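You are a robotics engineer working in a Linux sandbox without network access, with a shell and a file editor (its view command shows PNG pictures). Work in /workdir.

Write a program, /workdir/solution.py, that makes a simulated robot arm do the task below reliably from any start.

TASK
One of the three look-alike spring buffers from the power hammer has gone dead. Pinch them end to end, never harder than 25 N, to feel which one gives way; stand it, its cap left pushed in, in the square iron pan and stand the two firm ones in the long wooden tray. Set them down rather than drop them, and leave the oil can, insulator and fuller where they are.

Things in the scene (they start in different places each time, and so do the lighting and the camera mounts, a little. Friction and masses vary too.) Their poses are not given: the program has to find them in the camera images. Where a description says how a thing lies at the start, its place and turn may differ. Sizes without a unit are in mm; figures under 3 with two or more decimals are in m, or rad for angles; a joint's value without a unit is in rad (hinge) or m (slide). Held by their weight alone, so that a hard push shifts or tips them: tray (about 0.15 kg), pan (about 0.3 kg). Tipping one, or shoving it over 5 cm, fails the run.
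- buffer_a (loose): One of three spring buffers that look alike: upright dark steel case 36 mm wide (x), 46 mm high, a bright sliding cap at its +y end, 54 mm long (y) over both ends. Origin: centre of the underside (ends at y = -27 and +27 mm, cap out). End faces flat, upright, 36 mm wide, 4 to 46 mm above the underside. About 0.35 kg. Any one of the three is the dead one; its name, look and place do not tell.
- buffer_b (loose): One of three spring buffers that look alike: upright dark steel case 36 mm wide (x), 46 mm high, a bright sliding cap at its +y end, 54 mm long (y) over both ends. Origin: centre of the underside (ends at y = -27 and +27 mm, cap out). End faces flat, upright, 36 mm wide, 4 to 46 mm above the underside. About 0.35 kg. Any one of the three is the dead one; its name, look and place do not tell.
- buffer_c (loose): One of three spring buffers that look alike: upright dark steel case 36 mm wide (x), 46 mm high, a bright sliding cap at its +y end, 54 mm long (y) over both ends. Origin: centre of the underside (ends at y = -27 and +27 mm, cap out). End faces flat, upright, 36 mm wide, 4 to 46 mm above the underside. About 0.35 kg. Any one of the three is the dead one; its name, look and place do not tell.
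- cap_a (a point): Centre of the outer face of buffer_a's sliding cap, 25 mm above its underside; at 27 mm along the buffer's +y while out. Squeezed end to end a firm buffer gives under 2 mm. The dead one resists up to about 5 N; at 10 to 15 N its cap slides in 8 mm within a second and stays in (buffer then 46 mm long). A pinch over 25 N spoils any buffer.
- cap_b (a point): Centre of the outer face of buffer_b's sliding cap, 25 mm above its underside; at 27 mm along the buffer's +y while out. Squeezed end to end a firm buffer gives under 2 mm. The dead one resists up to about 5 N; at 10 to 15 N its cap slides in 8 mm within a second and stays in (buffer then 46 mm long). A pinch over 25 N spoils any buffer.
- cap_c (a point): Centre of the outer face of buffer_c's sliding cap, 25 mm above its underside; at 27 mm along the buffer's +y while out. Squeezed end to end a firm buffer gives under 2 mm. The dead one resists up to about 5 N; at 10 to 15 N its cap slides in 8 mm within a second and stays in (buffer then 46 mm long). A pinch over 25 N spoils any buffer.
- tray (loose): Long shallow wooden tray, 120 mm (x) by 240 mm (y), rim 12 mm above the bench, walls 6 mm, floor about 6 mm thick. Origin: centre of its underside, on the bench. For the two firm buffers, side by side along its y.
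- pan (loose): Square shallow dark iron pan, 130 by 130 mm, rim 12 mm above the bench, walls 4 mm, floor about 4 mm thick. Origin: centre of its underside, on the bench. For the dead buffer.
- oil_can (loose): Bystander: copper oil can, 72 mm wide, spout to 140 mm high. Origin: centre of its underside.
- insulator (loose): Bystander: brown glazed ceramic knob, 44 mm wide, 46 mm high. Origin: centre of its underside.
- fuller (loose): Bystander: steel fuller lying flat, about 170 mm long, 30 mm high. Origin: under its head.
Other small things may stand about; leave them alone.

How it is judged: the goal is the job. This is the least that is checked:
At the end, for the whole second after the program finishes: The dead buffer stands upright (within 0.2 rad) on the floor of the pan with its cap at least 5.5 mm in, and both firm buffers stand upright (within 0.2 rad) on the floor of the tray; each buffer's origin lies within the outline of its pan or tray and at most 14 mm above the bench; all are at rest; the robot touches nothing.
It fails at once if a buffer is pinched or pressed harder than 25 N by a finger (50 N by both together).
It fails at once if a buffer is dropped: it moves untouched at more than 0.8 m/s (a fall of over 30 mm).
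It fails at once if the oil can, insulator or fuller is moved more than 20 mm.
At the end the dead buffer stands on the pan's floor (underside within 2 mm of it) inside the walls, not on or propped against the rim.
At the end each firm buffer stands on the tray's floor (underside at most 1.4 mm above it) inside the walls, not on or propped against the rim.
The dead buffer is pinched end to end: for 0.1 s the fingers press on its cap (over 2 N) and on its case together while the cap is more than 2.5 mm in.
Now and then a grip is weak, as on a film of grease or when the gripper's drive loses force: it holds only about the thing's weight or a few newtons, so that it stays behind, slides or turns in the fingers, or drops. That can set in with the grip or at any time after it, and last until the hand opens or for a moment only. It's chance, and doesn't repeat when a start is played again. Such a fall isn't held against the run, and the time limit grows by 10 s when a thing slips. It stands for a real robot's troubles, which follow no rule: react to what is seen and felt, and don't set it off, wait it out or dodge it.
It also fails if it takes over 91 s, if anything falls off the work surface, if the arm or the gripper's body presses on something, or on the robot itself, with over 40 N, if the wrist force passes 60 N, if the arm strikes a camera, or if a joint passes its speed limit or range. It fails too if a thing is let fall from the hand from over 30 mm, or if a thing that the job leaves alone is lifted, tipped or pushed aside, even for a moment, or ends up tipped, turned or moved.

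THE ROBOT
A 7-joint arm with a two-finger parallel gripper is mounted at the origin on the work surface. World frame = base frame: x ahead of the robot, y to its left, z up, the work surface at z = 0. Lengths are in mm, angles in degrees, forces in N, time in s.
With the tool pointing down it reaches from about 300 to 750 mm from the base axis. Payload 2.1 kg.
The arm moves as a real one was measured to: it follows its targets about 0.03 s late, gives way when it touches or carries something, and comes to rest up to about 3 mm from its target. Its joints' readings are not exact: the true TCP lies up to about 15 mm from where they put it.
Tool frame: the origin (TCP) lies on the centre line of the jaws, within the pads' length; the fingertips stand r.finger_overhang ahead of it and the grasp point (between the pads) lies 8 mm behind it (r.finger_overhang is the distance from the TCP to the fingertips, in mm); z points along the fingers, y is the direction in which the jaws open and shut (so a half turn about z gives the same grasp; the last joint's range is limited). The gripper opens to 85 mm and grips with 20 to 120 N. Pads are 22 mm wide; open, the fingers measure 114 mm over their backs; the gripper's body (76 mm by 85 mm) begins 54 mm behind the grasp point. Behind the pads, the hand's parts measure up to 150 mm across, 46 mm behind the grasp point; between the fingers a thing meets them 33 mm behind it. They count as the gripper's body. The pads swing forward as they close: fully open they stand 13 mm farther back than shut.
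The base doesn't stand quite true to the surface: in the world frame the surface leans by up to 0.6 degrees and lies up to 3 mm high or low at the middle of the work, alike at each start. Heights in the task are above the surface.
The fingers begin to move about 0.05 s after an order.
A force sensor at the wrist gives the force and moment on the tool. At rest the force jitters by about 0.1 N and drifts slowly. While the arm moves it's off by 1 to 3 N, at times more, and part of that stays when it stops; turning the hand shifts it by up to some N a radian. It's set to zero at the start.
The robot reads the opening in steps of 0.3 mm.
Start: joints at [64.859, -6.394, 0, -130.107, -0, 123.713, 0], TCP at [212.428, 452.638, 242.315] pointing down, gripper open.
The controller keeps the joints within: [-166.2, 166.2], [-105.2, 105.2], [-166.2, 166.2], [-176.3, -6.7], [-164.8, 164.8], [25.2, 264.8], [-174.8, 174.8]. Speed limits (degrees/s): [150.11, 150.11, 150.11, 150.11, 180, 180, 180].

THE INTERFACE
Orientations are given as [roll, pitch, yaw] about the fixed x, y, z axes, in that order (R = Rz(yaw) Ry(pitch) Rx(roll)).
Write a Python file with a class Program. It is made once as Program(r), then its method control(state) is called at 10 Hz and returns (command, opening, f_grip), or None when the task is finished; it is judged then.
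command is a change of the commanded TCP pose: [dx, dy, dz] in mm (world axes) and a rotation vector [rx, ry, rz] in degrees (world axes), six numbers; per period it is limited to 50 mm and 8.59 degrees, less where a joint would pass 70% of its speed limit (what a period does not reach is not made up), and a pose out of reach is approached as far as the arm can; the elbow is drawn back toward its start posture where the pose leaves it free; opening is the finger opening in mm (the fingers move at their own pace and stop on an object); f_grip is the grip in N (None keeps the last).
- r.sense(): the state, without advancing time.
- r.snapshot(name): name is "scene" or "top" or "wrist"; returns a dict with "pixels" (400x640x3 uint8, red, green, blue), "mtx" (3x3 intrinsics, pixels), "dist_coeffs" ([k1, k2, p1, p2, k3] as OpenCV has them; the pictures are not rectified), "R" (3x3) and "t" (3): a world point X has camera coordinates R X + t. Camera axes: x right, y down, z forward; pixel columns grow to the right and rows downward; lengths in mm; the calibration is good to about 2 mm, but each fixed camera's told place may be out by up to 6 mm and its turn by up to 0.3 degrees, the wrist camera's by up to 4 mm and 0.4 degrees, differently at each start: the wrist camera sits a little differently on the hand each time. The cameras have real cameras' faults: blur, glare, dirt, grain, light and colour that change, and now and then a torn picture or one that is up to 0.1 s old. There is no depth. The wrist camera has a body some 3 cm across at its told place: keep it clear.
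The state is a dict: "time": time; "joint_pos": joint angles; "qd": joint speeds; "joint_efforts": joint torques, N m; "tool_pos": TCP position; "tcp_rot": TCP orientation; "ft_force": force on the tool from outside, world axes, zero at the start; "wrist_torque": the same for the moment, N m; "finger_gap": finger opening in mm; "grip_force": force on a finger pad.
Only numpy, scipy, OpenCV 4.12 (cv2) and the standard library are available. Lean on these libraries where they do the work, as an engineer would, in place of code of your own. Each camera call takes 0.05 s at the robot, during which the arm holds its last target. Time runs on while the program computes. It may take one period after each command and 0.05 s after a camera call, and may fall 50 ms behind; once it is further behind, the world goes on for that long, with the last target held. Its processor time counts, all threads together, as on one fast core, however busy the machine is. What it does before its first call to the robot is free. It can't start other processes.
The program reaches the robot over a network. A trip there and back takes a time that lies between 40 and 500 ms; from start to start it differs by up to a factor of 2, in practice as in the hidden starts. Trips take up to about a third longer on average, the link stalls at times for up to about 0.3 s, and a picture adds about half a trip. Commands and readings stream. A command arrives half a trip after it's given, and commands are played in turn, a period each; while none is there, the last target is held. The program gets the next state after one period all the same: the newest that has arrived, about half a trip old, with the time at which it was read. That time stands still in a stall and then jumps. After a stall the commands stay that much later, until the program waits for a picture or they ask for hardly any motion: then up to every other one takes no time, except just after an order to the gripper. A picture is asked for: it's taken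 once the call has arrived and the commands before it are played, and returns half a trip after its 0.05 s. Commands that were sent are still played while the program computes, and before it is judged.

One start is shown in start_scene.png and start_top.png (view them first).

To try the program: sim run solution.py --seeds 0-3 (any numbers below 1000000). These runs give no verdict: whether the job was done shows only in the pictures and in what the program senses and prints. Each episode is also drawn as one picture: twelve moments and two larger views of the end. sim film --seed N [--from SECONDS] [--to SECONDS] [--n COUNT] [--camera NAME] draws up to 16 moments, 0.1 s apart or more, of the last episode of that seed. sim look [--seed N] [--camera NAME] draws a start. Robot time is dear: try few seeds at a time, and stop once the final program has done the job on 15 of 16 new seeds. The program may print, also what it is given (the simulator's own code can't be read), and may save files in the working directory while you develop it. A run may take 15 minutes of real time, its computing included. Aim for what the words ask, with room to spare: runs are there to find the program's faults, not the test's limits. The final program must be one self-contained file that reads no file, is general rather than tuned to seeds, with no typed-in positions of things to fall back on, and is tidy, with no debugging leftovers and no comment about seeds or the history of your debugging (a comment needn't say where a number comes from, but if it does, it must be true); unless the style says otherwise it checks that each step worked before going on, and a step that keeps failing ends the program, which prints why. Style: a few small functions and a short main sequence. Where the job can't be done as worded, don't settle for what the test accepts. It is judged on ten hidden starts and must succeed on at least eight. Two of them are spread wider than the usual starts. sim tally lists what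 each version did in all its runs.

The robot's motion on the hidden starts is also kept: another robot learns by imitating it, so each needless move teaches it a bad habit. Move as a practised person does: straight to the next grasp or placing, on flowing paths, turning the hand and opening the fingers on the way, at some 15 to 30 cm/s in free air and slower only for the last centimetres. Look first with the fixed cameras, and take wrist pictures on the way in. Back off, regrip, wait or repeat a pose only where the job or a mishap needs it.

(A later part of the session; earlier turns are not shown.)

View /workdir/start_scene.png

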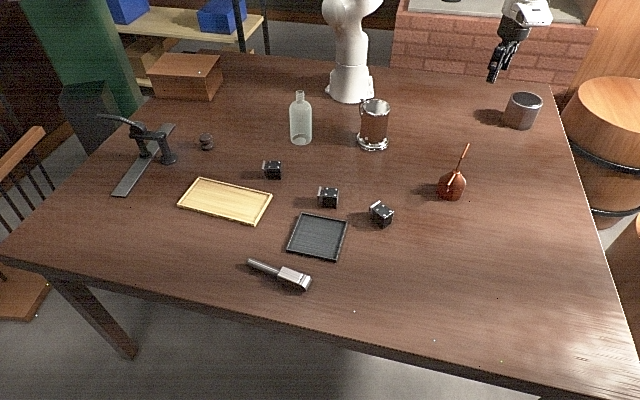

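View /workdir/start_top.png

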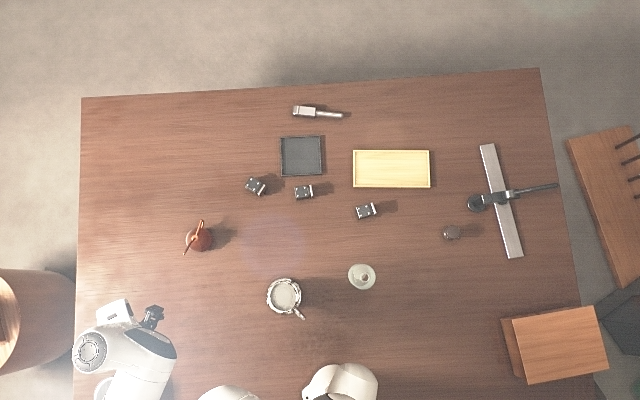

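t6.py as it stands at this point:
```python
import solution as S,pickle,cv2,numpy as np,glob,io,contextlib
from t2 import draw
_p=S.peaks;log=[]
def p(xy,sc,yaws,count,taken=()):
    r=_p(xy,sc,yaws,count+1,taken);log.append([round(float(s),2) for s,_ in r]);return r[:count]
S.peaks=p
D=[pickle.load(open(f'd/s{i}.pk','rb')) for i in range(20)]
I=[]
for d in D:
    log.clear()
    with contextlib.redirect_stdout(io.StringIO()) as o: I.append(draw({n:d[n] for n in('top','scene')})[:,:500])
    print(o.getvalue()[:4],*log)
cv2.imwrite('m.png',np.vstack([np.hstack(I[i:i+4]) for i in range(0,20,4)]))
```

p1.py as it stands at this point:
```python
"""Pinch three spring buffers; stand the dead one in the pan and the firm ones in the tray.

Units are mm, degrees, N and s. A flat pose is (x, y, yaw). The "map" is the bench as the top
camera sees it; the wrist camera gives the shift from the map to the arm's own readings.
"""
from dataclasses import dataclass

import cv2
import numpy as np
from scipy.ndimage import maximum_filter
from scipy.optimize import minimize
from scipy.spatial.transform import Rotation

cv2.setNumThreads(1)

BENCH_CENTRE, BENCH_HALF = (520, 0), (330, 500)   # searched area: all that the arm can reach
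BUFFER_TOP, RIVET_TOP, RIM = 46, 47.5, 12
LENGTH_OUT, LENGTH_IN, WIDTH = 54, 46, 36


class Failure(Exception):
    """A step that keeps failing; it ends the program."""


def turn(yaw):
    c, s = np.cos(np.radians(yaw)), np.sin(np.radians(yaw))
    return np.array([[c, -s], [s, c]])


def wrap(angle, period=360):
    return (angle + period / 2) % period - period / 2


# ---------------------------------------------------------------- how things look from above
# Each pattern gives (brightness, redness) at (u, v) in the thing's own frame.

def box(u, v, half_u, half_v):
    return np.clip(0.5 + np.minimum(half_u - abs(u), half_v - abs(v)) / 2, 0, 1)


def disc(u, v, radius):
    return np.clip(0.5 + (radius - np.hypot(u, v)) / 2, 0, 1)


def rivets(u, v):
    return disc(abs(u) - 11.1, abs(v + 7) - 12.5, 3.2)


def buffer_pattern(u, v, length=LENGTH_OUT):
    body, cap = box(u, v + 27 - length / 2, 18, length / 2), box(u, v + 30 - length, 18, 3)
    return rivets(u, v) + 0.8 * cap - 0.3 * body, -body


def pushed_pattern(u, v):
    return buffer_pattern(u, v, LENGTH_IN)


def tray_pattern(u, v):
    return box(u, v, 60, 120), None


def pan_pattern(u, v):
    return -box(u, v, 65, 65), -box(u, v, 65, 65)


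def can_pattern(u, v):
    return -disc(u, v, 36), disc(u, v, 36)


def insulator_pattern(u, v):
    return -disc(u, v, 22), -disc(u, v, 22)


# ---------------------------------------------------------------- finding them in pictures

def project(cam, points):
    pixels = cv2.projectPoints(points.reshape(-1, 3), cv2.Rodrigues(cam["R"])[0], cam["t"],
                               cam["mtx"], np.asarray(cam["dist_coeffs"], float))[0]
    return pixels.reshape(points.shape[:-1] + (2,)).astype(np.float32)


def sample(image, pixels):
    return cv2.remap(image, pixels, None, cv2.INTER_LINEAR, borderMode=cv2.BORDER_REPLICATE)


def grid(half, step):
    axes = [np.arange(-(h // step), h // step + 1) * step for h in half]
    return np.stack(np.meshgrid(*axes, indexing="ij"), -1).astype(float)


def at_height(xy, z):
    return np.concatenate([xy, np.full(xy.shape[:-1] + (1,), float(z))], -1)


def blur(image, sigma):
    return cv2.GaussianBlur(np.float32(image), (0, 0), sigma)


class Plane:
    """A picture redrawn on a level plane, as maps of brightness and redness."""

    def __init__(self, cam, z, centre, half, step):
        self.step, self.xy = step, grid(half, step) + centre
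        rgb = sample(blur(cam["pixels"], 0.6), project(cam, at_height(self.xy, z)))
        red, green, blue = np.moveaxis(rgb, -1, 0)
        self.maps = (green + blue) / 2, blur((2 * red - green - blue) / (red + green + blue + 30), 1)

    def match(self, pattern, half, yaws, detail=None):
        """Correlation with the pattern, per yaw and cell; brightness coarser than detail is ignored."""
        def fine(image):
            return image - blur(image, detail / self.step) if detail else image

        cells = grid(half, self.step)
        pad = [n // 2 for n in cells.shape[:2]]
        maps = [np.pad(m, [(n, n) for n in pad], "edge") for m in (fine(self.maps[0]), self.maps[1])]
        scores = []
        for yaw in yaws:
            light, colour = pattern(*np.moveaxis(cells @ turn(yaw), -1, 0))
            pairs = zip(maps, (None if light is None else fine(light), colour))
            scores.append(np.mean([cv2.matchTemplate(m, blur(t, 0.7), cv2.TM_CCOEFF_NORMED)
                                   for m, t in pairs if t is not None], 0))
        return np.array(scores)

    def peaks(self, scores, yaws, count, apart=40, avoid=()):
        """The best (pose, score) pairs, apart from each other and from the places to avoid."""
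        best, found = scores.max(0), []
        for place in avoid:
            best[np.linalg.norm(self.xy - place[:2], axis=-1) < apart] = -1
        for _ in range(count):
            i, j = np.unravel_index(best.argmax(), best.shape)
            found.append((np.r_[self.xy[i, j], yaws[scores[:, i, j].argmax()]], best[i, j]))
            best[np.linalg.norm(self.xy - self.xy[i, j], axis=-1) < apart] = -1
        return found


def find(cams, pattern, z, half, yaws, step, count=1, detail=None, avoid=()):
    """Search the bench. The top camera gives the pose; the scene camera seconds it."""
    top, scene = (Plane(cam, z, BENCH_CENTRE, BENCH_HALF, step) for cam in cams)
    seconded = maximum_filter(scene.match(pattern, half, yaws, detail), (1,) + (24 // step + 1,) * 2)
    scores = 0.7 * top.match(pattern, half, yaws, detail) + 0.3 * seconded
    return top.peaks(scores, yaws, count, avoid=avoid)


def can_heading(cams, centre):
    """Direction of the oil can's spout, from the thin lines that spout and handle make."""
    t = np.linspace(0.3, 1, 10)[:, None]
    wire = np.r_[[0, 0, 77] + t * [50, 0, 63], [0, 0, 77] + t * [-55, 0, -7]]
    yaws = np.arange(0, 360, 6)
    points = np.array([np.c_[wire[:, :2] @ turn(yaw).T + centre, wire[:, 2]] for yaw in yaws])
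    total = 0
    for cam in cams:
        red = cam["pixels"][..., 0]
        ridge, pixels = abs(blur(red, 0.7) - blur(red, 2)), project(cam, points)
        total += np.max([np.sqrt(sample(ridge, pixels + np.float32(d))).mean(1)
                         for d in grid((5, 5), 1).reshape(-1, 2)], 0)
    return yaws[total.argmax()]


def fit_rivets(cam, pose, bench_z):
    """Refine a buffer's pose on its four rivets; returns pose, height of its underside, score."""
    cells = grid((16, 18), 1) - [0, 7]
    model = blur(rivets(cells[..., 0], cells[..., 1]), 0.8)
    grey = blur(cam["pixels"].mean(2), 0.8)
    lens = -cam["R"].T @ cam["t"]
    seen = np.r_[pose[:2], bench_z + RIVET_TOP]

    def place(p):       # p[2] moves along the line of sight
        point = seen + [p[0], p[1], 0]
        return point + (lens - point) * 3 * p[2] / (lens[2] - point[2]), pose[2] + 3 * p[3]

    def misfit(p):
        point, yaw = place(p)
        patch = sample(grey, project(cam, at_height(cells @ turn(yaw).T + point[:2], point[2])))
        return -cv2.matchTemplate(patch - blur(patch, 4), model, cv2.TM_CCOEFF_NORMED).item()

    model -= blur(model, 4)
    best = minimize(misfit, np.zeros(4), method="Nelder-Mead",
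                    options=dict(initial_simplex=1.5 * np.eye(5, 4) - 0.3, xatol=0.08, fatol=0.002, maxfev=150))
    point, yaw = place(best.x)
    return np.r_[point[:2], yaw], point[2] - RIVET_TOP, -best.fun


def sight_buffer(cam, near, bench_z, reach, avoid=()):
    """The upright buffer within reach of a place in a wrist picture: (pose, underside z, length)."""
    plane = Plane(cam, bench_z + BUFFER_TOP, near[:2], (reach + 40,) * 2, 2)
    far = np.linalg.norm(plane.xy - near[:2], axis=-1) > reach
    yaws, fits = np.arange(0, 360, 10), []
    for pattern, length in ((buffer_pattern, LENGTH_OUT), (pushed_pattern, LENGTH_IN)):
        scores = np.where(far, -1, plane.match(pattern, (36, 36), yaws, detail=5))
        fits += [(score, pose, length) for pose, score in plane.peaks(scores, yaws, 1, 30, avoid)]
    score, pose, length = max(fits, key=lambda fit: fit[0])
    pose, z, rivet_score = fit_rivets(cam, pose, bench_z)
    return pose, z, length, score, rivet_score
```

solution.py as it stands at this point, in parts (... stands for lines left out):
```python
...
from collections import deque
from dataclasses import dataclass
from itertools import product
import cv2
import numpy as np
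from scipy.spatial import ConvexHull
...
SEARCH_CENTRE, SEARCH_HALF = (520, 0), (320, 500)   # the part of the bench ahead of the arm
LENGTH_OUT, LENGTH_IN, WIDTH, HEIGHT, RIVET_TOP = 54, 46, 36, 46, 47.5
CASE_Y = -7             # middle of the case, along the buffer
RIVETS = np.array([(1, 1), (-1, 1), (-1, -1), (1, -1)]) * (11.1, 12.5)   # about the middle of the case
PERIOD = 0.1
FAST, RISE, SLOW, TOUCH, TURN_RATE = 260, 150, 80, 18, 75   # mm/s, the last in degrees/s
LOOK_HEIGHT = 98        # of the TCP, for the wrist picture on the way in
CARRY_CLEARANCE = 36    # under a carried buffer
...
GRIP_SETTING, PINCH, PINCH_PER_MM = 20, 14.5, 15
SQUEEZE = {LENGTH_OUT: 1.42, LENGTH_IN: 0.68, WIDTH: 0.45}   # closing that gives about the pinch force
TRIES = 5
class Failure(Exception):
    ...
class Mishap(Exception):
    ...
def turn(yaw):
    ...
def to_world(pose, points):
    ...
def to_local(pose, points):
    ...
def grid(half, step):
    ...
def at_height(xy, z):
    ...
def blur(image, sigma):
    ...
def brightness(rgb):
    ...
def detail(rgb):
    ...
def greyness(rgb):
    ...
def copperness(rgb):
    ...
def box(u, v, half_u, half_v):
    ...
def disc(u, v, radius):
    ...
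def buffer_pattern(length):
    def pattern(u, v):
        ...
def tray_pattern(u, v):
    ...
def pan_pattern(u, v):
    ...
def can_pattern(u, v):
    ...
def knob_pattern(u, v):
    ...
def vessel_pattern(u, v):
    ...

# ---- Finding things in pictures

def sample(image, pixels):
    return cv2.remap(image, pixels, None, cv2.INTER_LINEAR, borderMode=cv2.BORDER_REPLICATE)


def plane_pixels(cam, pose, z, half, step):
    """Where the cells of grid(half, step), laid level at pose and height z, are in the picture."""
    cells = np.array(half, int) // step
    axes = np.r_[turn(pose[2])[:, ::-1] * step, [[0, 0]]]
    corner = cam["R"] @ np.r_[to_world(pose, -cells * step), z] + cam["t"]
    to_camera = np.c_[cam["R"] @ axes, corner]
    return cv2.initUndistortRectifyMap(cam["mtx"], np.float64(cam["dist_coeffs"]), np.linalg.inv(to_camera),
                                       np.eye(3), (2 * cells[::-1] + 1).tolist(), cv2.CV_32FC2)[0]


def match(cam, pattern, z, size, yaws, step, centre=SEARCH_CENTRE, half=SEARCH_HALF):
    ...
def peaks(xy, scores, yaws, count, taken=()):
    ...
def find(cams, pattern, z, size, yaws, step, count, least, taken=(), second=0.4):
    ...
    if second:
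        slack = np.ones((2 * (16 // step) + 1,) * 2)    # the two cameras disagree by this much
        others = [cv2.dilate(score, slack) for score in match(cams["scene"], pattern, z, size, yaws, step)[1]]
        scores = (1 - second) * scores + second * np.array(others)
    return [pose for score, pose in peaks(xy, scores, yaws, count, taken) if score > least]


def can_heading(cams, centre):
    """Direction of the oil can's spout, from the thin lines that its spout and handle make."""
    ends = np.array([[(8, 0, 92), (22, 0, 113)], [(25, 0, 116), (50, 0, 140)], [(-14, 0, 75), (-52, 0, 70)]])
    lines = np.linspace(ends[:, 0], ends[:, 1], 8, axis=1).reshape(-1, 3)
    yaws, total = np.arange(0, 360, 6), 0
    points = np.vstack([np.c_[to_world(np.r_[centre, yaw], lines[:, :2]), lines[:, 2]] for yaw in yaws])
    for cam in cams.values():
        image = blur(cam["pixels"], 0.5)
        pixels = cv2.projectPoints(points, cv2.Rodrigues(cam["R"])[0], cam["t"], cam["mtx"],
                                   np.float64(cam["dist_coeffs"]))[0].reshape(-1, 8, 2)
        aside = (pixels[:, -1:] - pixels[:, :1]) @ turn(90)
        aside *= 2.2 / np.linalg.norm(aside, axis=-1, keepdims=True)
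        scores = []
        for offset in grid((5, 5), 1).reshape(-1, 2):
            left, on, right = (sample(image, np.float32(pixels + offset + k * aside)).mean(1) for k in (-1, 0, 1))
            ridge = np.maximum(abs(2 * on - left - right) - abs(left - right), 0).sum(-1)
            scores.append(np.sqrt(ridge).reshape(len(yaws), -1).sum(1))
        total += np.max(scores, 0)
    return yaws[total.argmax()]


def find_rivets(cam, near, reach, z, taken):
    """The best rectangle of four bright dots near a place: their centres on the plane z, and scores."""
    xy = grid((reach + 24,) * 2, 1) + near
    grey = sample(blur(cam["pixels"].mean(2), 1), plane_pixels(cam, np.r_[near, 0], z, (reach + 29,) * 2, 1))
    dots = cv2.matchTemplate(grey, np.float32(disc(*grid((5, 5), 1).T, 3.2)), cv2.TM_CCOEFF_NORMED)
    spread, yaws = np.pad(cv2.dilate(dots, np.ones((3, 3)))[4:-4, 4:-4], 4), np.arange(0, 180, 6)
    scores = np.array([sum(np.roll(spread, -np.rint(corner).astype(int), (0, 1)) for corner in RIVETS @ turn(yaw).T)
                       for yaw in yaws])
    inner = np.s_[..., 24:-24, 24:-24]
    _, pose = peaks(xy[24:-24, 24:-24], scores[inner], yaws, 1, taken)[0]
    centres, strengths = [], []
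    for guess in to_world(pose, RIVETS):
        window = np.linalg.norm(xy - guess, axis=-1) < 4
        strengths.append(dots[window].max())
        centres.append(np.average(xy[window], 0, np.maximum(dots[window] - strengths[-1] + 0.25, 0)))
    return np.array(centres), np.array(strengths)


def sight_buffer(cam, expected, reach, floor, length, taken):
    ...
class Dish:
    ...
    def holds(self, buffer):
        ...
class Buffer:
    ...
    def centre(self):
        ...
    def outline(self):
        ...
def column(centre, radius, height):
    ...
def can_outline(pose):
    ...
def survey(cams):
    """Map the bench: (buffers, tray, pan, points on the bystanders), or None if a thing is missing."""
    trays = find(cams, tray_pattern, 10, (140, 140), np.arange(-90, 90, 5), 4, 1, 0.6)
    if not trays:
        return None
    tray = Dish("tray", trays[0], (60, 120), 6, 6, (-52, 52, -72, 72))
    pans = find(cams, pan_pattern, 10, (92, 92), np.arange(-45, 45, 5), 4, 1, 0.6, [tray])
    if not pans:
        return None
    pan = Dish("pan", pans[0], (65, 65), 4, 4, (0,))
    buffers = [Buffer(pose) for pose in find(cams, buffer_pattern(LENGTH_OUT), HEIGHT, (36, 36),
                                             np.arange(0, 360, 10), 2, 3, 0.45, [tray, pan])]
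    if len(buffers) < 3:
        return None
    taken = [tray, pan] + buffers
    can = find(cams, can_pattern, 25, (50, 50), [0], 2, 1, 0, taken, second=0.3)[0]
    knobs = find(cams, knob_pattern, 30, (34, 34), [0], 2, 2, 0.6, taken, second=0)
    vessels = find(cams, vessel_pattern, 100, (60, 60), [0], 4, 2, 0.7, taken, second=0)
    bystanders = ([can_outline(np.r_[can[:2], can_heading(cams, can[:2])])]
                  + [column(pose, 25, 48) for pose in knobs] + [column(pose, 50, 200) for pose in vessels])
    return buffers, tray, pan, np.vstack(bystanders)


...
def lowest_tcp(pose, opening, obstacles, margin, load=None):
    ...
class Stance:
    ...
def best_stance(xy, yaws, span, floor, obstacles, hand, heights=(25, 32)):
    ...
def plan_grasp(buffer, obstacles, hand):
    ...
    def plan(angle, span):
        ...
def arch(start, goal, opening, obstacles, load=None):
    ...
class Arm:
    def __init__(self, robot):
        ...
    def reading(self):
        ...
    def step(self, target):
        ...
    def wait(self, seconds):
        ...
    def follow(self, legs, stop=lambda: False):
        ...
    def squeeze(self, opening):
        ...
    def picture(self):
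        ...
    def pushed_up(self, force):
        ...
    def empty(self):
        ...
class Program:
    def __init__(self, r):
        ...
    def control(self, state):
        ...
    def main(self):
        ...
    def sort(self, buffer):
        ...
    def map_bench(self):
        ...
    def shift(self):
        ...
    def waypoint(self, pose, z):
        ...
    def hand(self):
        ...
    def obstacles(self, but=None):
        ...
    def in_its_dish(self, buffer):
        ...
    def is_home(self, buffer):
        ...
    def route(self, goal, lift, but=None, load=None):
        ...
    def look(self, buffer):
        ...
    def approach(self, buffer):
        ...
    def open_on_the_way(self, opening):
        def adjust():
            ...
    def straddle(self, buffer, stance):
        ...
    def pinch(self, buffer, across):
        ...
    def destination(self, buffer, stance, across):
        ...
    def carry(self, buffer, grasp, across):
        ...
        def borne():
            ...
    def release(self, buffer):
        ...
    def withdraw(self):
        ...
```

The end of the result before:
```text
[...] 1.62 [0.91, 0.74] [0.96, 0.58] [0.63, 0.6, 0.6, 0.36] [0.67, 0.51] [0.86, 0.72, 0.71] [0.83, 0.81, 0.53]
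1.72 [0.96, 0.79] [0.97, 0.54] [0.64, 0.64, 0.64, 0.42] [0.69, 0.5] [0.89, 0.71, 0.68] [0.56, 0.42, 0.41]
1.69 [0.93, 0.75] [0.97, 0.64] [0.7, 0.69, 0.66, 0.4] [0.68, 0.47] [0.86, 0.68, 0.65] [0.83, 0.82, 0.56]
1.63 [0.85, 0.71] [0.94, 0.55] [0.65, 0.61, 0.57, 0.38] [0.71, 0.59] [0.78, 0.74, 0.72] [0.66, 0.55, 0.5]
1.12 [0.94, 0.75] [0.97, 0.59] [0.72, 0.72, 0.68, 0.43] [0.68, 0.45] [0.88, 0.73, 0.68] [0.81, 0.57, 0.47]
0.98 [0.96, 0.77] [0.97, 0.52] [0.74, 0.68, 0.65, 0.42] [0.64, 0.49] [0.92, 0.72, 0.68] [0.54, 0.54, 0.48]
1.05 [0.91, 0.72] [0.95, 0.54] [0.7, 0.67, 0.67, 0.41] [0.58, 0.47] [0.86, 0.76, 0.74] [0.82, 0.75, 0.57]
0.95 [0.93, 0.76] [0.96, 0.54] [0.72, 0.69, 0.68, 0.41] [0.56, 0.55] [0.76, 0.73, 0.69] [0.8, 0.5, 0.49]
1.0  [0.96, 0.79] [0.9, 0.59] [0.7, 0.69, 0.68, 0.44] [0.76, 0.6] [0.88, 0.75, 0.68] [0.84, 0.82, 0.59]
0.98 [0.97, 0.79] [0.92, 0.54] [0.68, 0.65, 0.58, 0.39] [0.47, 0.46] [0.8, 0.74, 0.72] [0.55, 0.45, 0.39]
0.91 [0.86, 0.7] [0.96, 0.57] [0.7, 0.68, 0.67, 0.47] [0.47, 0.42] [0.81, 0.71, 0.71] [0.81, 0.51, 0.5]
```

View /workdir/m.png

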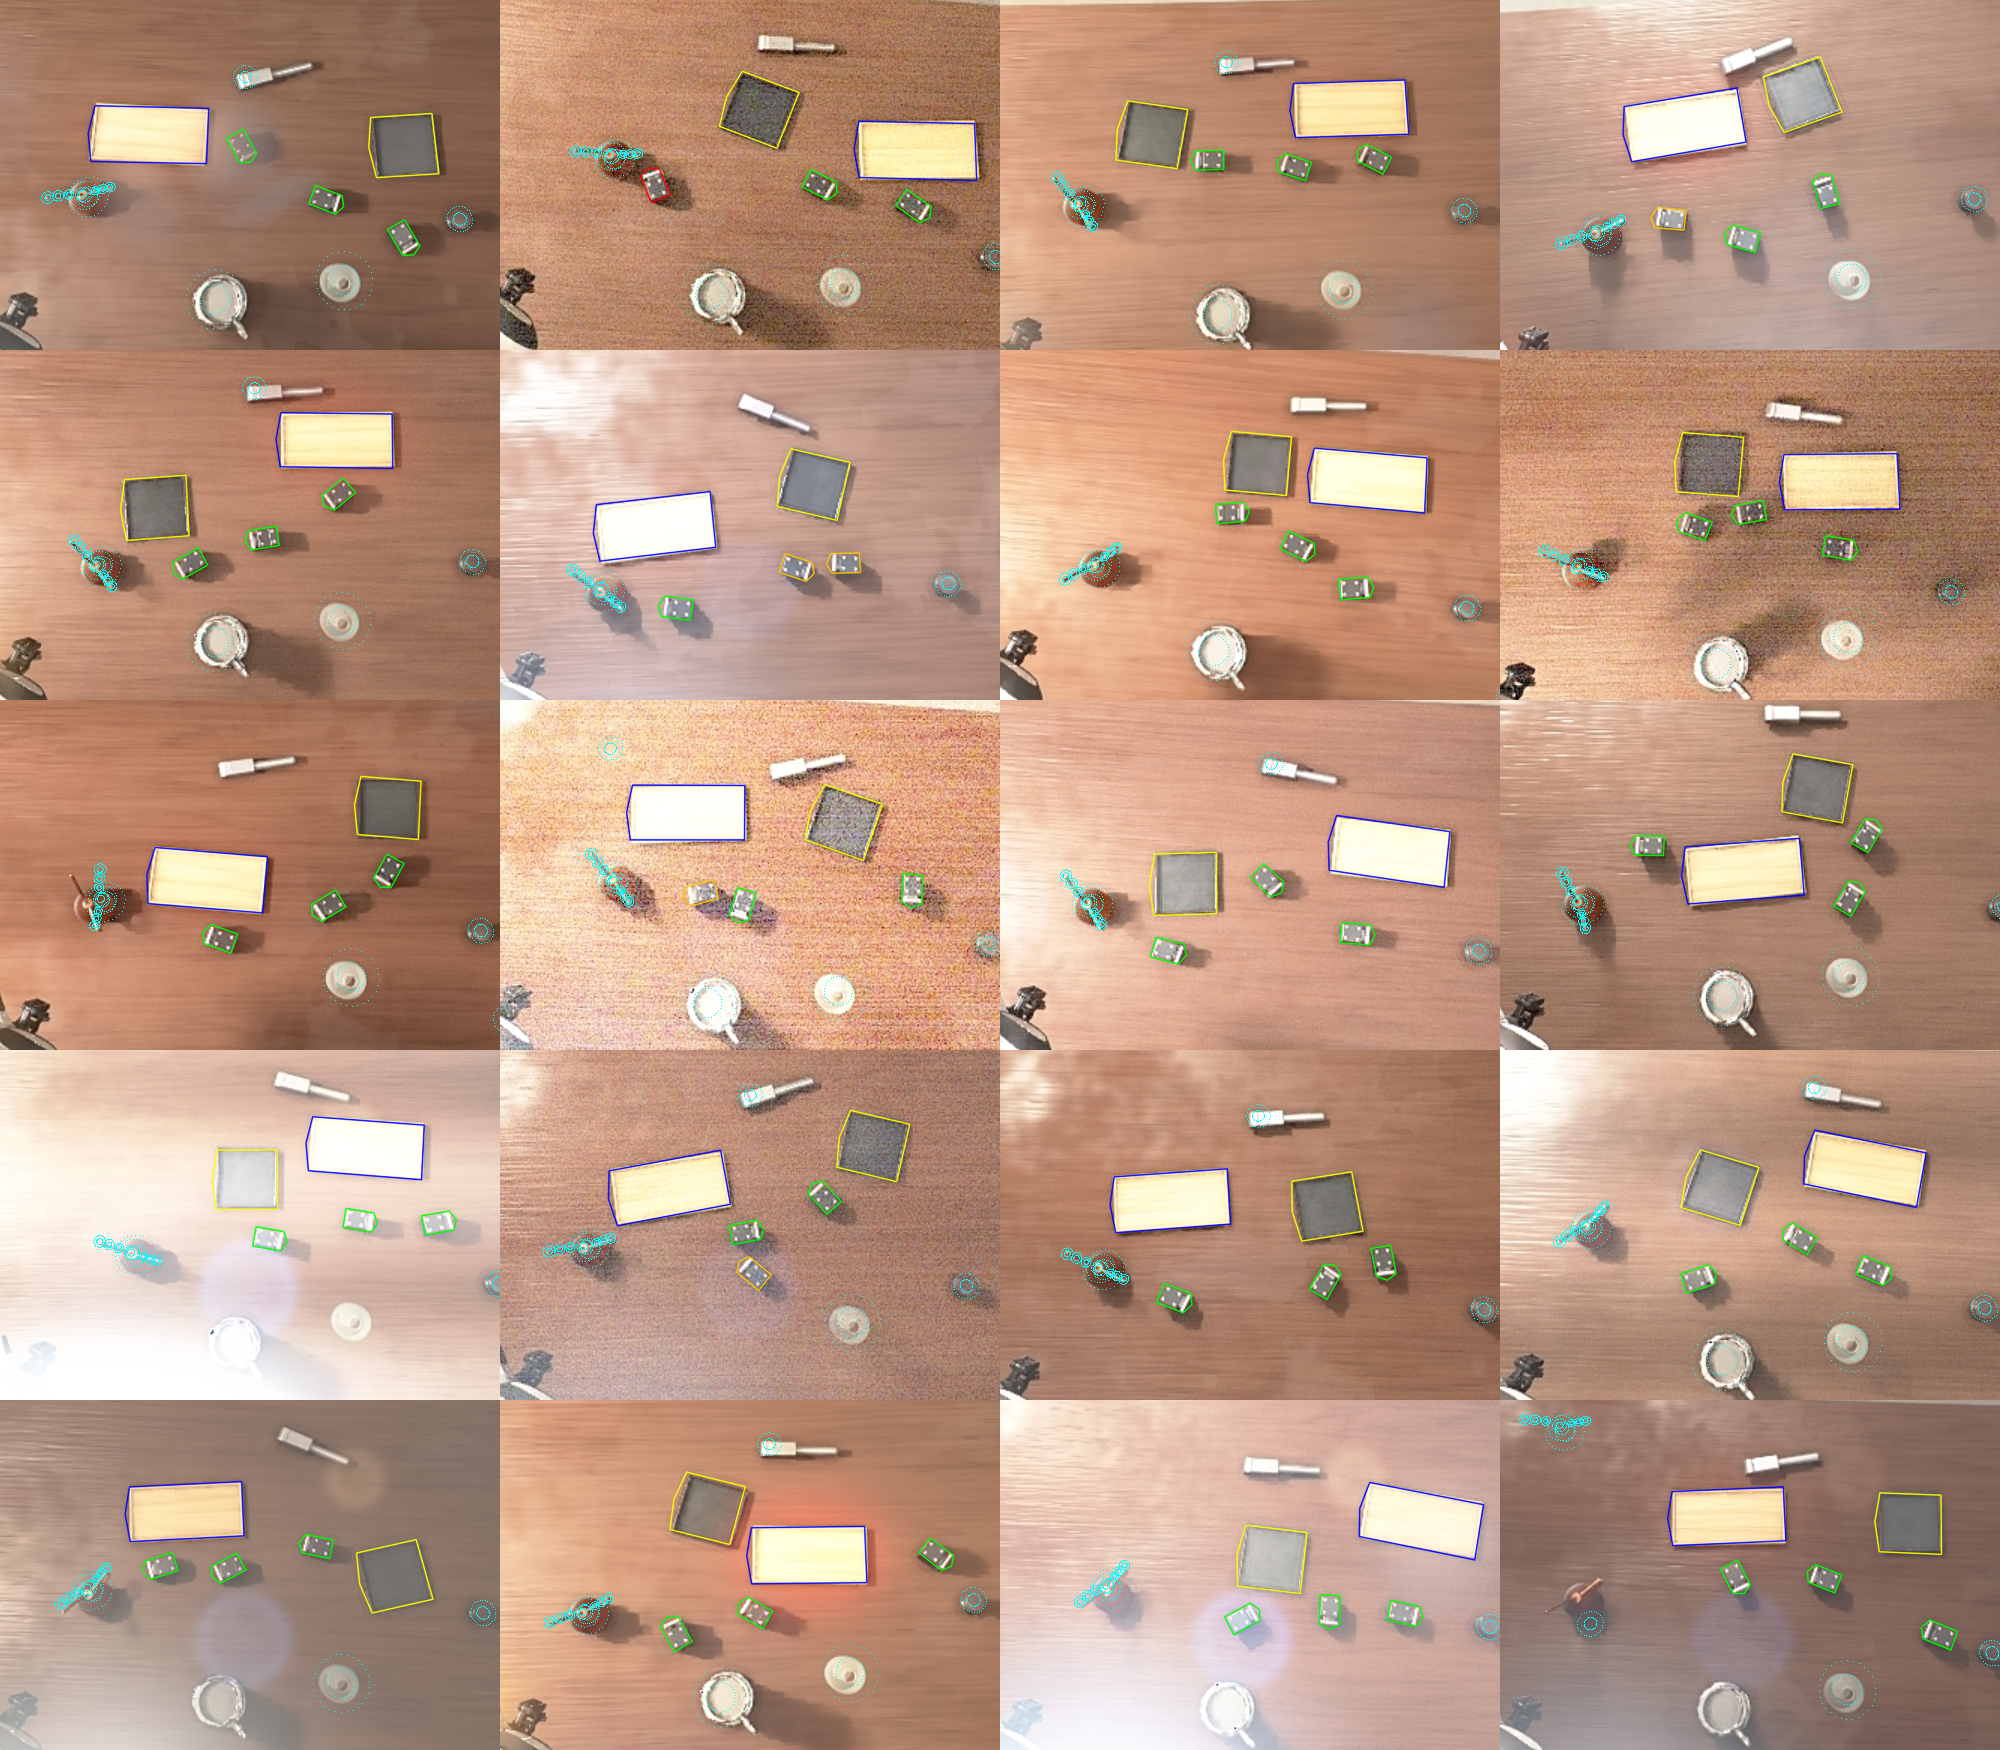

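```bash
cd /workdir; python3 - <<'E'
s=open('solution.py').read()
def rep(a,b):
    global s
    assert a in s,a
    s=s.replace(a,b)
def sub(a,b,new):
    global s
    i=s.index(a);j=s.index(b,i);s=s[:i]+new+s[j:]
sub("def can_heading","def find_rivets",'''def fit_can(cams, guess):
    """(score, pose) of an oil can near the guess, from the thin lines that its spout and handle make."""
    ends = np.array([[(8, 0, 92), (22, 0, 113)], [(25, 0, 116), (50, 0, 140)], [(-14, 0, 75), (-52, 0, 70)]])
    lines = np.linspace(ends[:, 0], ends[:, 1], 7, axis=1).reshape(-1, 3)
    yaws, offsets = np.arange(0, 360, 8), grid((18, 18), 3).reshape(-1, 2)
    points = np.vstack([np.c_[to_world(np.r_[guess[:2], yaw], lines[:, :2]), lines[:, 2]] for yaw in yaws])
    scores = {}
    for name, cam in cams.items():
        pixels = project(cam, points).reshape(-1, 7, 2)
        moves = project(cam, at_height(guess[:2] + offsets, 90))
        aside = (pixels[:, -1:] - pixels[:, :1]) @ turn(90)
        aside *= 2.2 / np.linalg.norm(aside, axis=-1, keepdims=True)
        image, places = blur(cam["pixels"], 0.5), pixels + (moves - moves.mean(0))[:, None, None]
        left, on, right = (sample(image, np.float32(places + k * aside).reshape(-1, 7, 2)).mean(1) for k in (-1, 0, 1))
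        ridge = np.maximum(abs(2 * on - left - right) - abs(left - right), 0).sum(-1)
        scores[name] = np.sqrt(ridge).reshape(len(offsets), len(yaws), -1).sum(-1)
    total = scores["top"] + scores["scene"].max(0) - 0.12 * np.linalg.norm(offsets, axis=1)[:, None]
    i, j = np.unravel_index(total.argmax(), total.shape)
    return total[i, j], np.r_[guess[:2] + offsets[i], yaws[j]]


''')
rep("def plane_pixels",'''def project(cam, points):
    return cv2.projectPoints(points, cv2.Rodrigues(cam["R"])[0], cam["t"], cam["mtx"],
                             np.float64(cam["dist_coeffs"]))[0][:, 0]


def plane_pixels''')
sub("    can = find(","    knobs =",'''    cans = [fit_can(cams, pose) for pose in find(cams, can_pattern, 25, (50, 50), [0], 2, 4, 0, taken, second=0.3)]
''')
rep("[can_outline(np.r_[can[:2], can_heading(cams, can[:2])])]","[can_outline(max(cans, key=lambda can: can[0])[1])]")
rep("[0], 4, 2, 0.7,","[0], 4, 2, 0.65,")
open('solution.py','w').write(s)
t=open('t6.py').read()
t=t.replace("D=[","_c=S.fit_can\ndef c(*a):\n    r=_c(*a);log.append((round(float(r[0])),(r[1][:2]-a[1][:2]).tolist()));return r\nS.fit_can=c\nD=[").replace("*log)","*log[3:8])")
open('t6.py','w').write(t)
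E
python3 t6.py
```

View /workdir/m.png

```text
1.98 [0.7, 0.44, 0.44, 0.42, 0.42] (79, [0.0, 9.0]) (26, [6.0, -3.0]) (33, [18.0, 9.0]) (36, [3.0, 0.0])
1.86 [0.77, 0.48, 0.44, 0.42, 0.41] (87, [6.0, 0.0]) (67, [6.0, -15.0]) (35, [-12.0, 18.0]) (53, [15.0, -3.0])
1.36 [0.69, 0.5, 0.48, 0.47, 0.43] (111, [3.0, 9.0]) (19, [0.0, 9.0]) (28, [-6.0, 0.0]) (30, [12.0, 9.0])
1.16 [0.66, 0.48, 0.46, 0.43, 0.41] (101, [-3.0, 12.0]) (42, [-12.0, 18.0]) (33, [18.0, 9.0]) (31, [-3.0, 9.0])
1.66 [0.71, 0.55, 0.49, 0.44, 0.43] (80, [6.0, 12.0]) (25, [18.0, 6.0]) (62, [-15.0, 3.0]) (36, [-9.0, 12.0])
1.88 [0.67, 0.49, 0.47, 0.46, 0.44] (83, [-3.0, 3.0]) (32, [-12.0, -6.0]) (33, [18.0, 0.0]) (35, [-9.0, -18.0])
1.89 [0.66, 0.51, 0.47, 0.42, 0.41] (103, [-6.0, 12.0]) (24, [-12.0, -3.0]) (68, [-6.0, 18.0]) (39, [15.0, 0.0])
1.84 [0.63, 0.52, 0.47, 0.43, 0.4] (104, [-3.0, 3.0]) (53, [18.0, -18.0]) (45, [18.0, -3.0]) (33, [6.0, 6.0])
1.93 [0.61, 0.54, 0.49, 0.48, 0.47] (76, [-9.0, -6.0]) (37, [-9.0, -3.0]) (18, [3.0, -15.0]) (20, [12.0, 9.0])
1.83 [0.67, 0.51, 0.45, 0.42, 0.41] (99, [3.0, 3.0]) (57, [3.0, -9.0]) (34, [0.0, 0.0]) (31, [3.0, -9.0])
1.94 [0.69, 0.5, 0.42, 0.41, 0.4] (107, [0.0, 6.0]) (27, [0.0, -15.0]) (32, [18.0, -3.0]) (30, [-3.0, -18.0])
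1.88 [0.68, 0.47, 0.44, 0.43, 0.42] (78, [-6.0, 0.0]) (24, [-15.0, 3.0]) (21, [-6.0, 6.0]) (22, [6.0, -9.0])
1.82 [0.71, 0.59, 0.58, 0.47, 0.45] (75, [0.0, 3.0]) (17, [-9.0, 6.0]) (53, [6.0, 6.0]) (18, [-3.0, 3.0])
1.92 [0.68, 0.45, 0.4, 0.4, 0.4] (84, [-3.0, 12.0]) (29, [-3.0, 3.0]) (33, [-18.0, -15.0]) (56, [12.0, 15.0])
1.84 [0.64, 0.49, 0.48, 0.44, 0.41] (77, [3.0, 9.0]) (18, [-12.0, 6.0]) (20, [-18.0, 9.0]) (19, [-18.0, 12.0])
1.89 [0.58, 0.47, 0.42, 0.39, 0.37] (98, [0.0, 6.0]) (46, [6.0, -6.0]) (49, [18.0, 9.0]) (55, [3.0, -9.0])
1.85 [0.56, 0.55, 0.44, 0.43, 0.4] (84, [-18.0, 6.0]) (49, [0.0, 0.0]) (28, [12.0, -3.0]) (60, [-18.0, 6.0])
1.92 [0.76, 0.6, 0.49, 0.45, 0.45] (99, [-3.0, 12.0]) (24, [12.0, 3.0]) (29, [0.0, 15.0]) (37, [15.0, -9.0])
1.86 [0.47, 0.46, 0.44, 0.43, 0.4] (89, [-15.0, 9.0]) (23, [3.0, -12.0]) (20, [0.0, 6.0]) (42, [-6.0, -3.0])
1.93 [0.47, 0.42, 0.41, 0.4, 0.39] (18, [-6.0, 18.0]) (14, [0.0, 0.0]) (31, [-12.0, -18.0]) (34, [12.0, -15.0])
```

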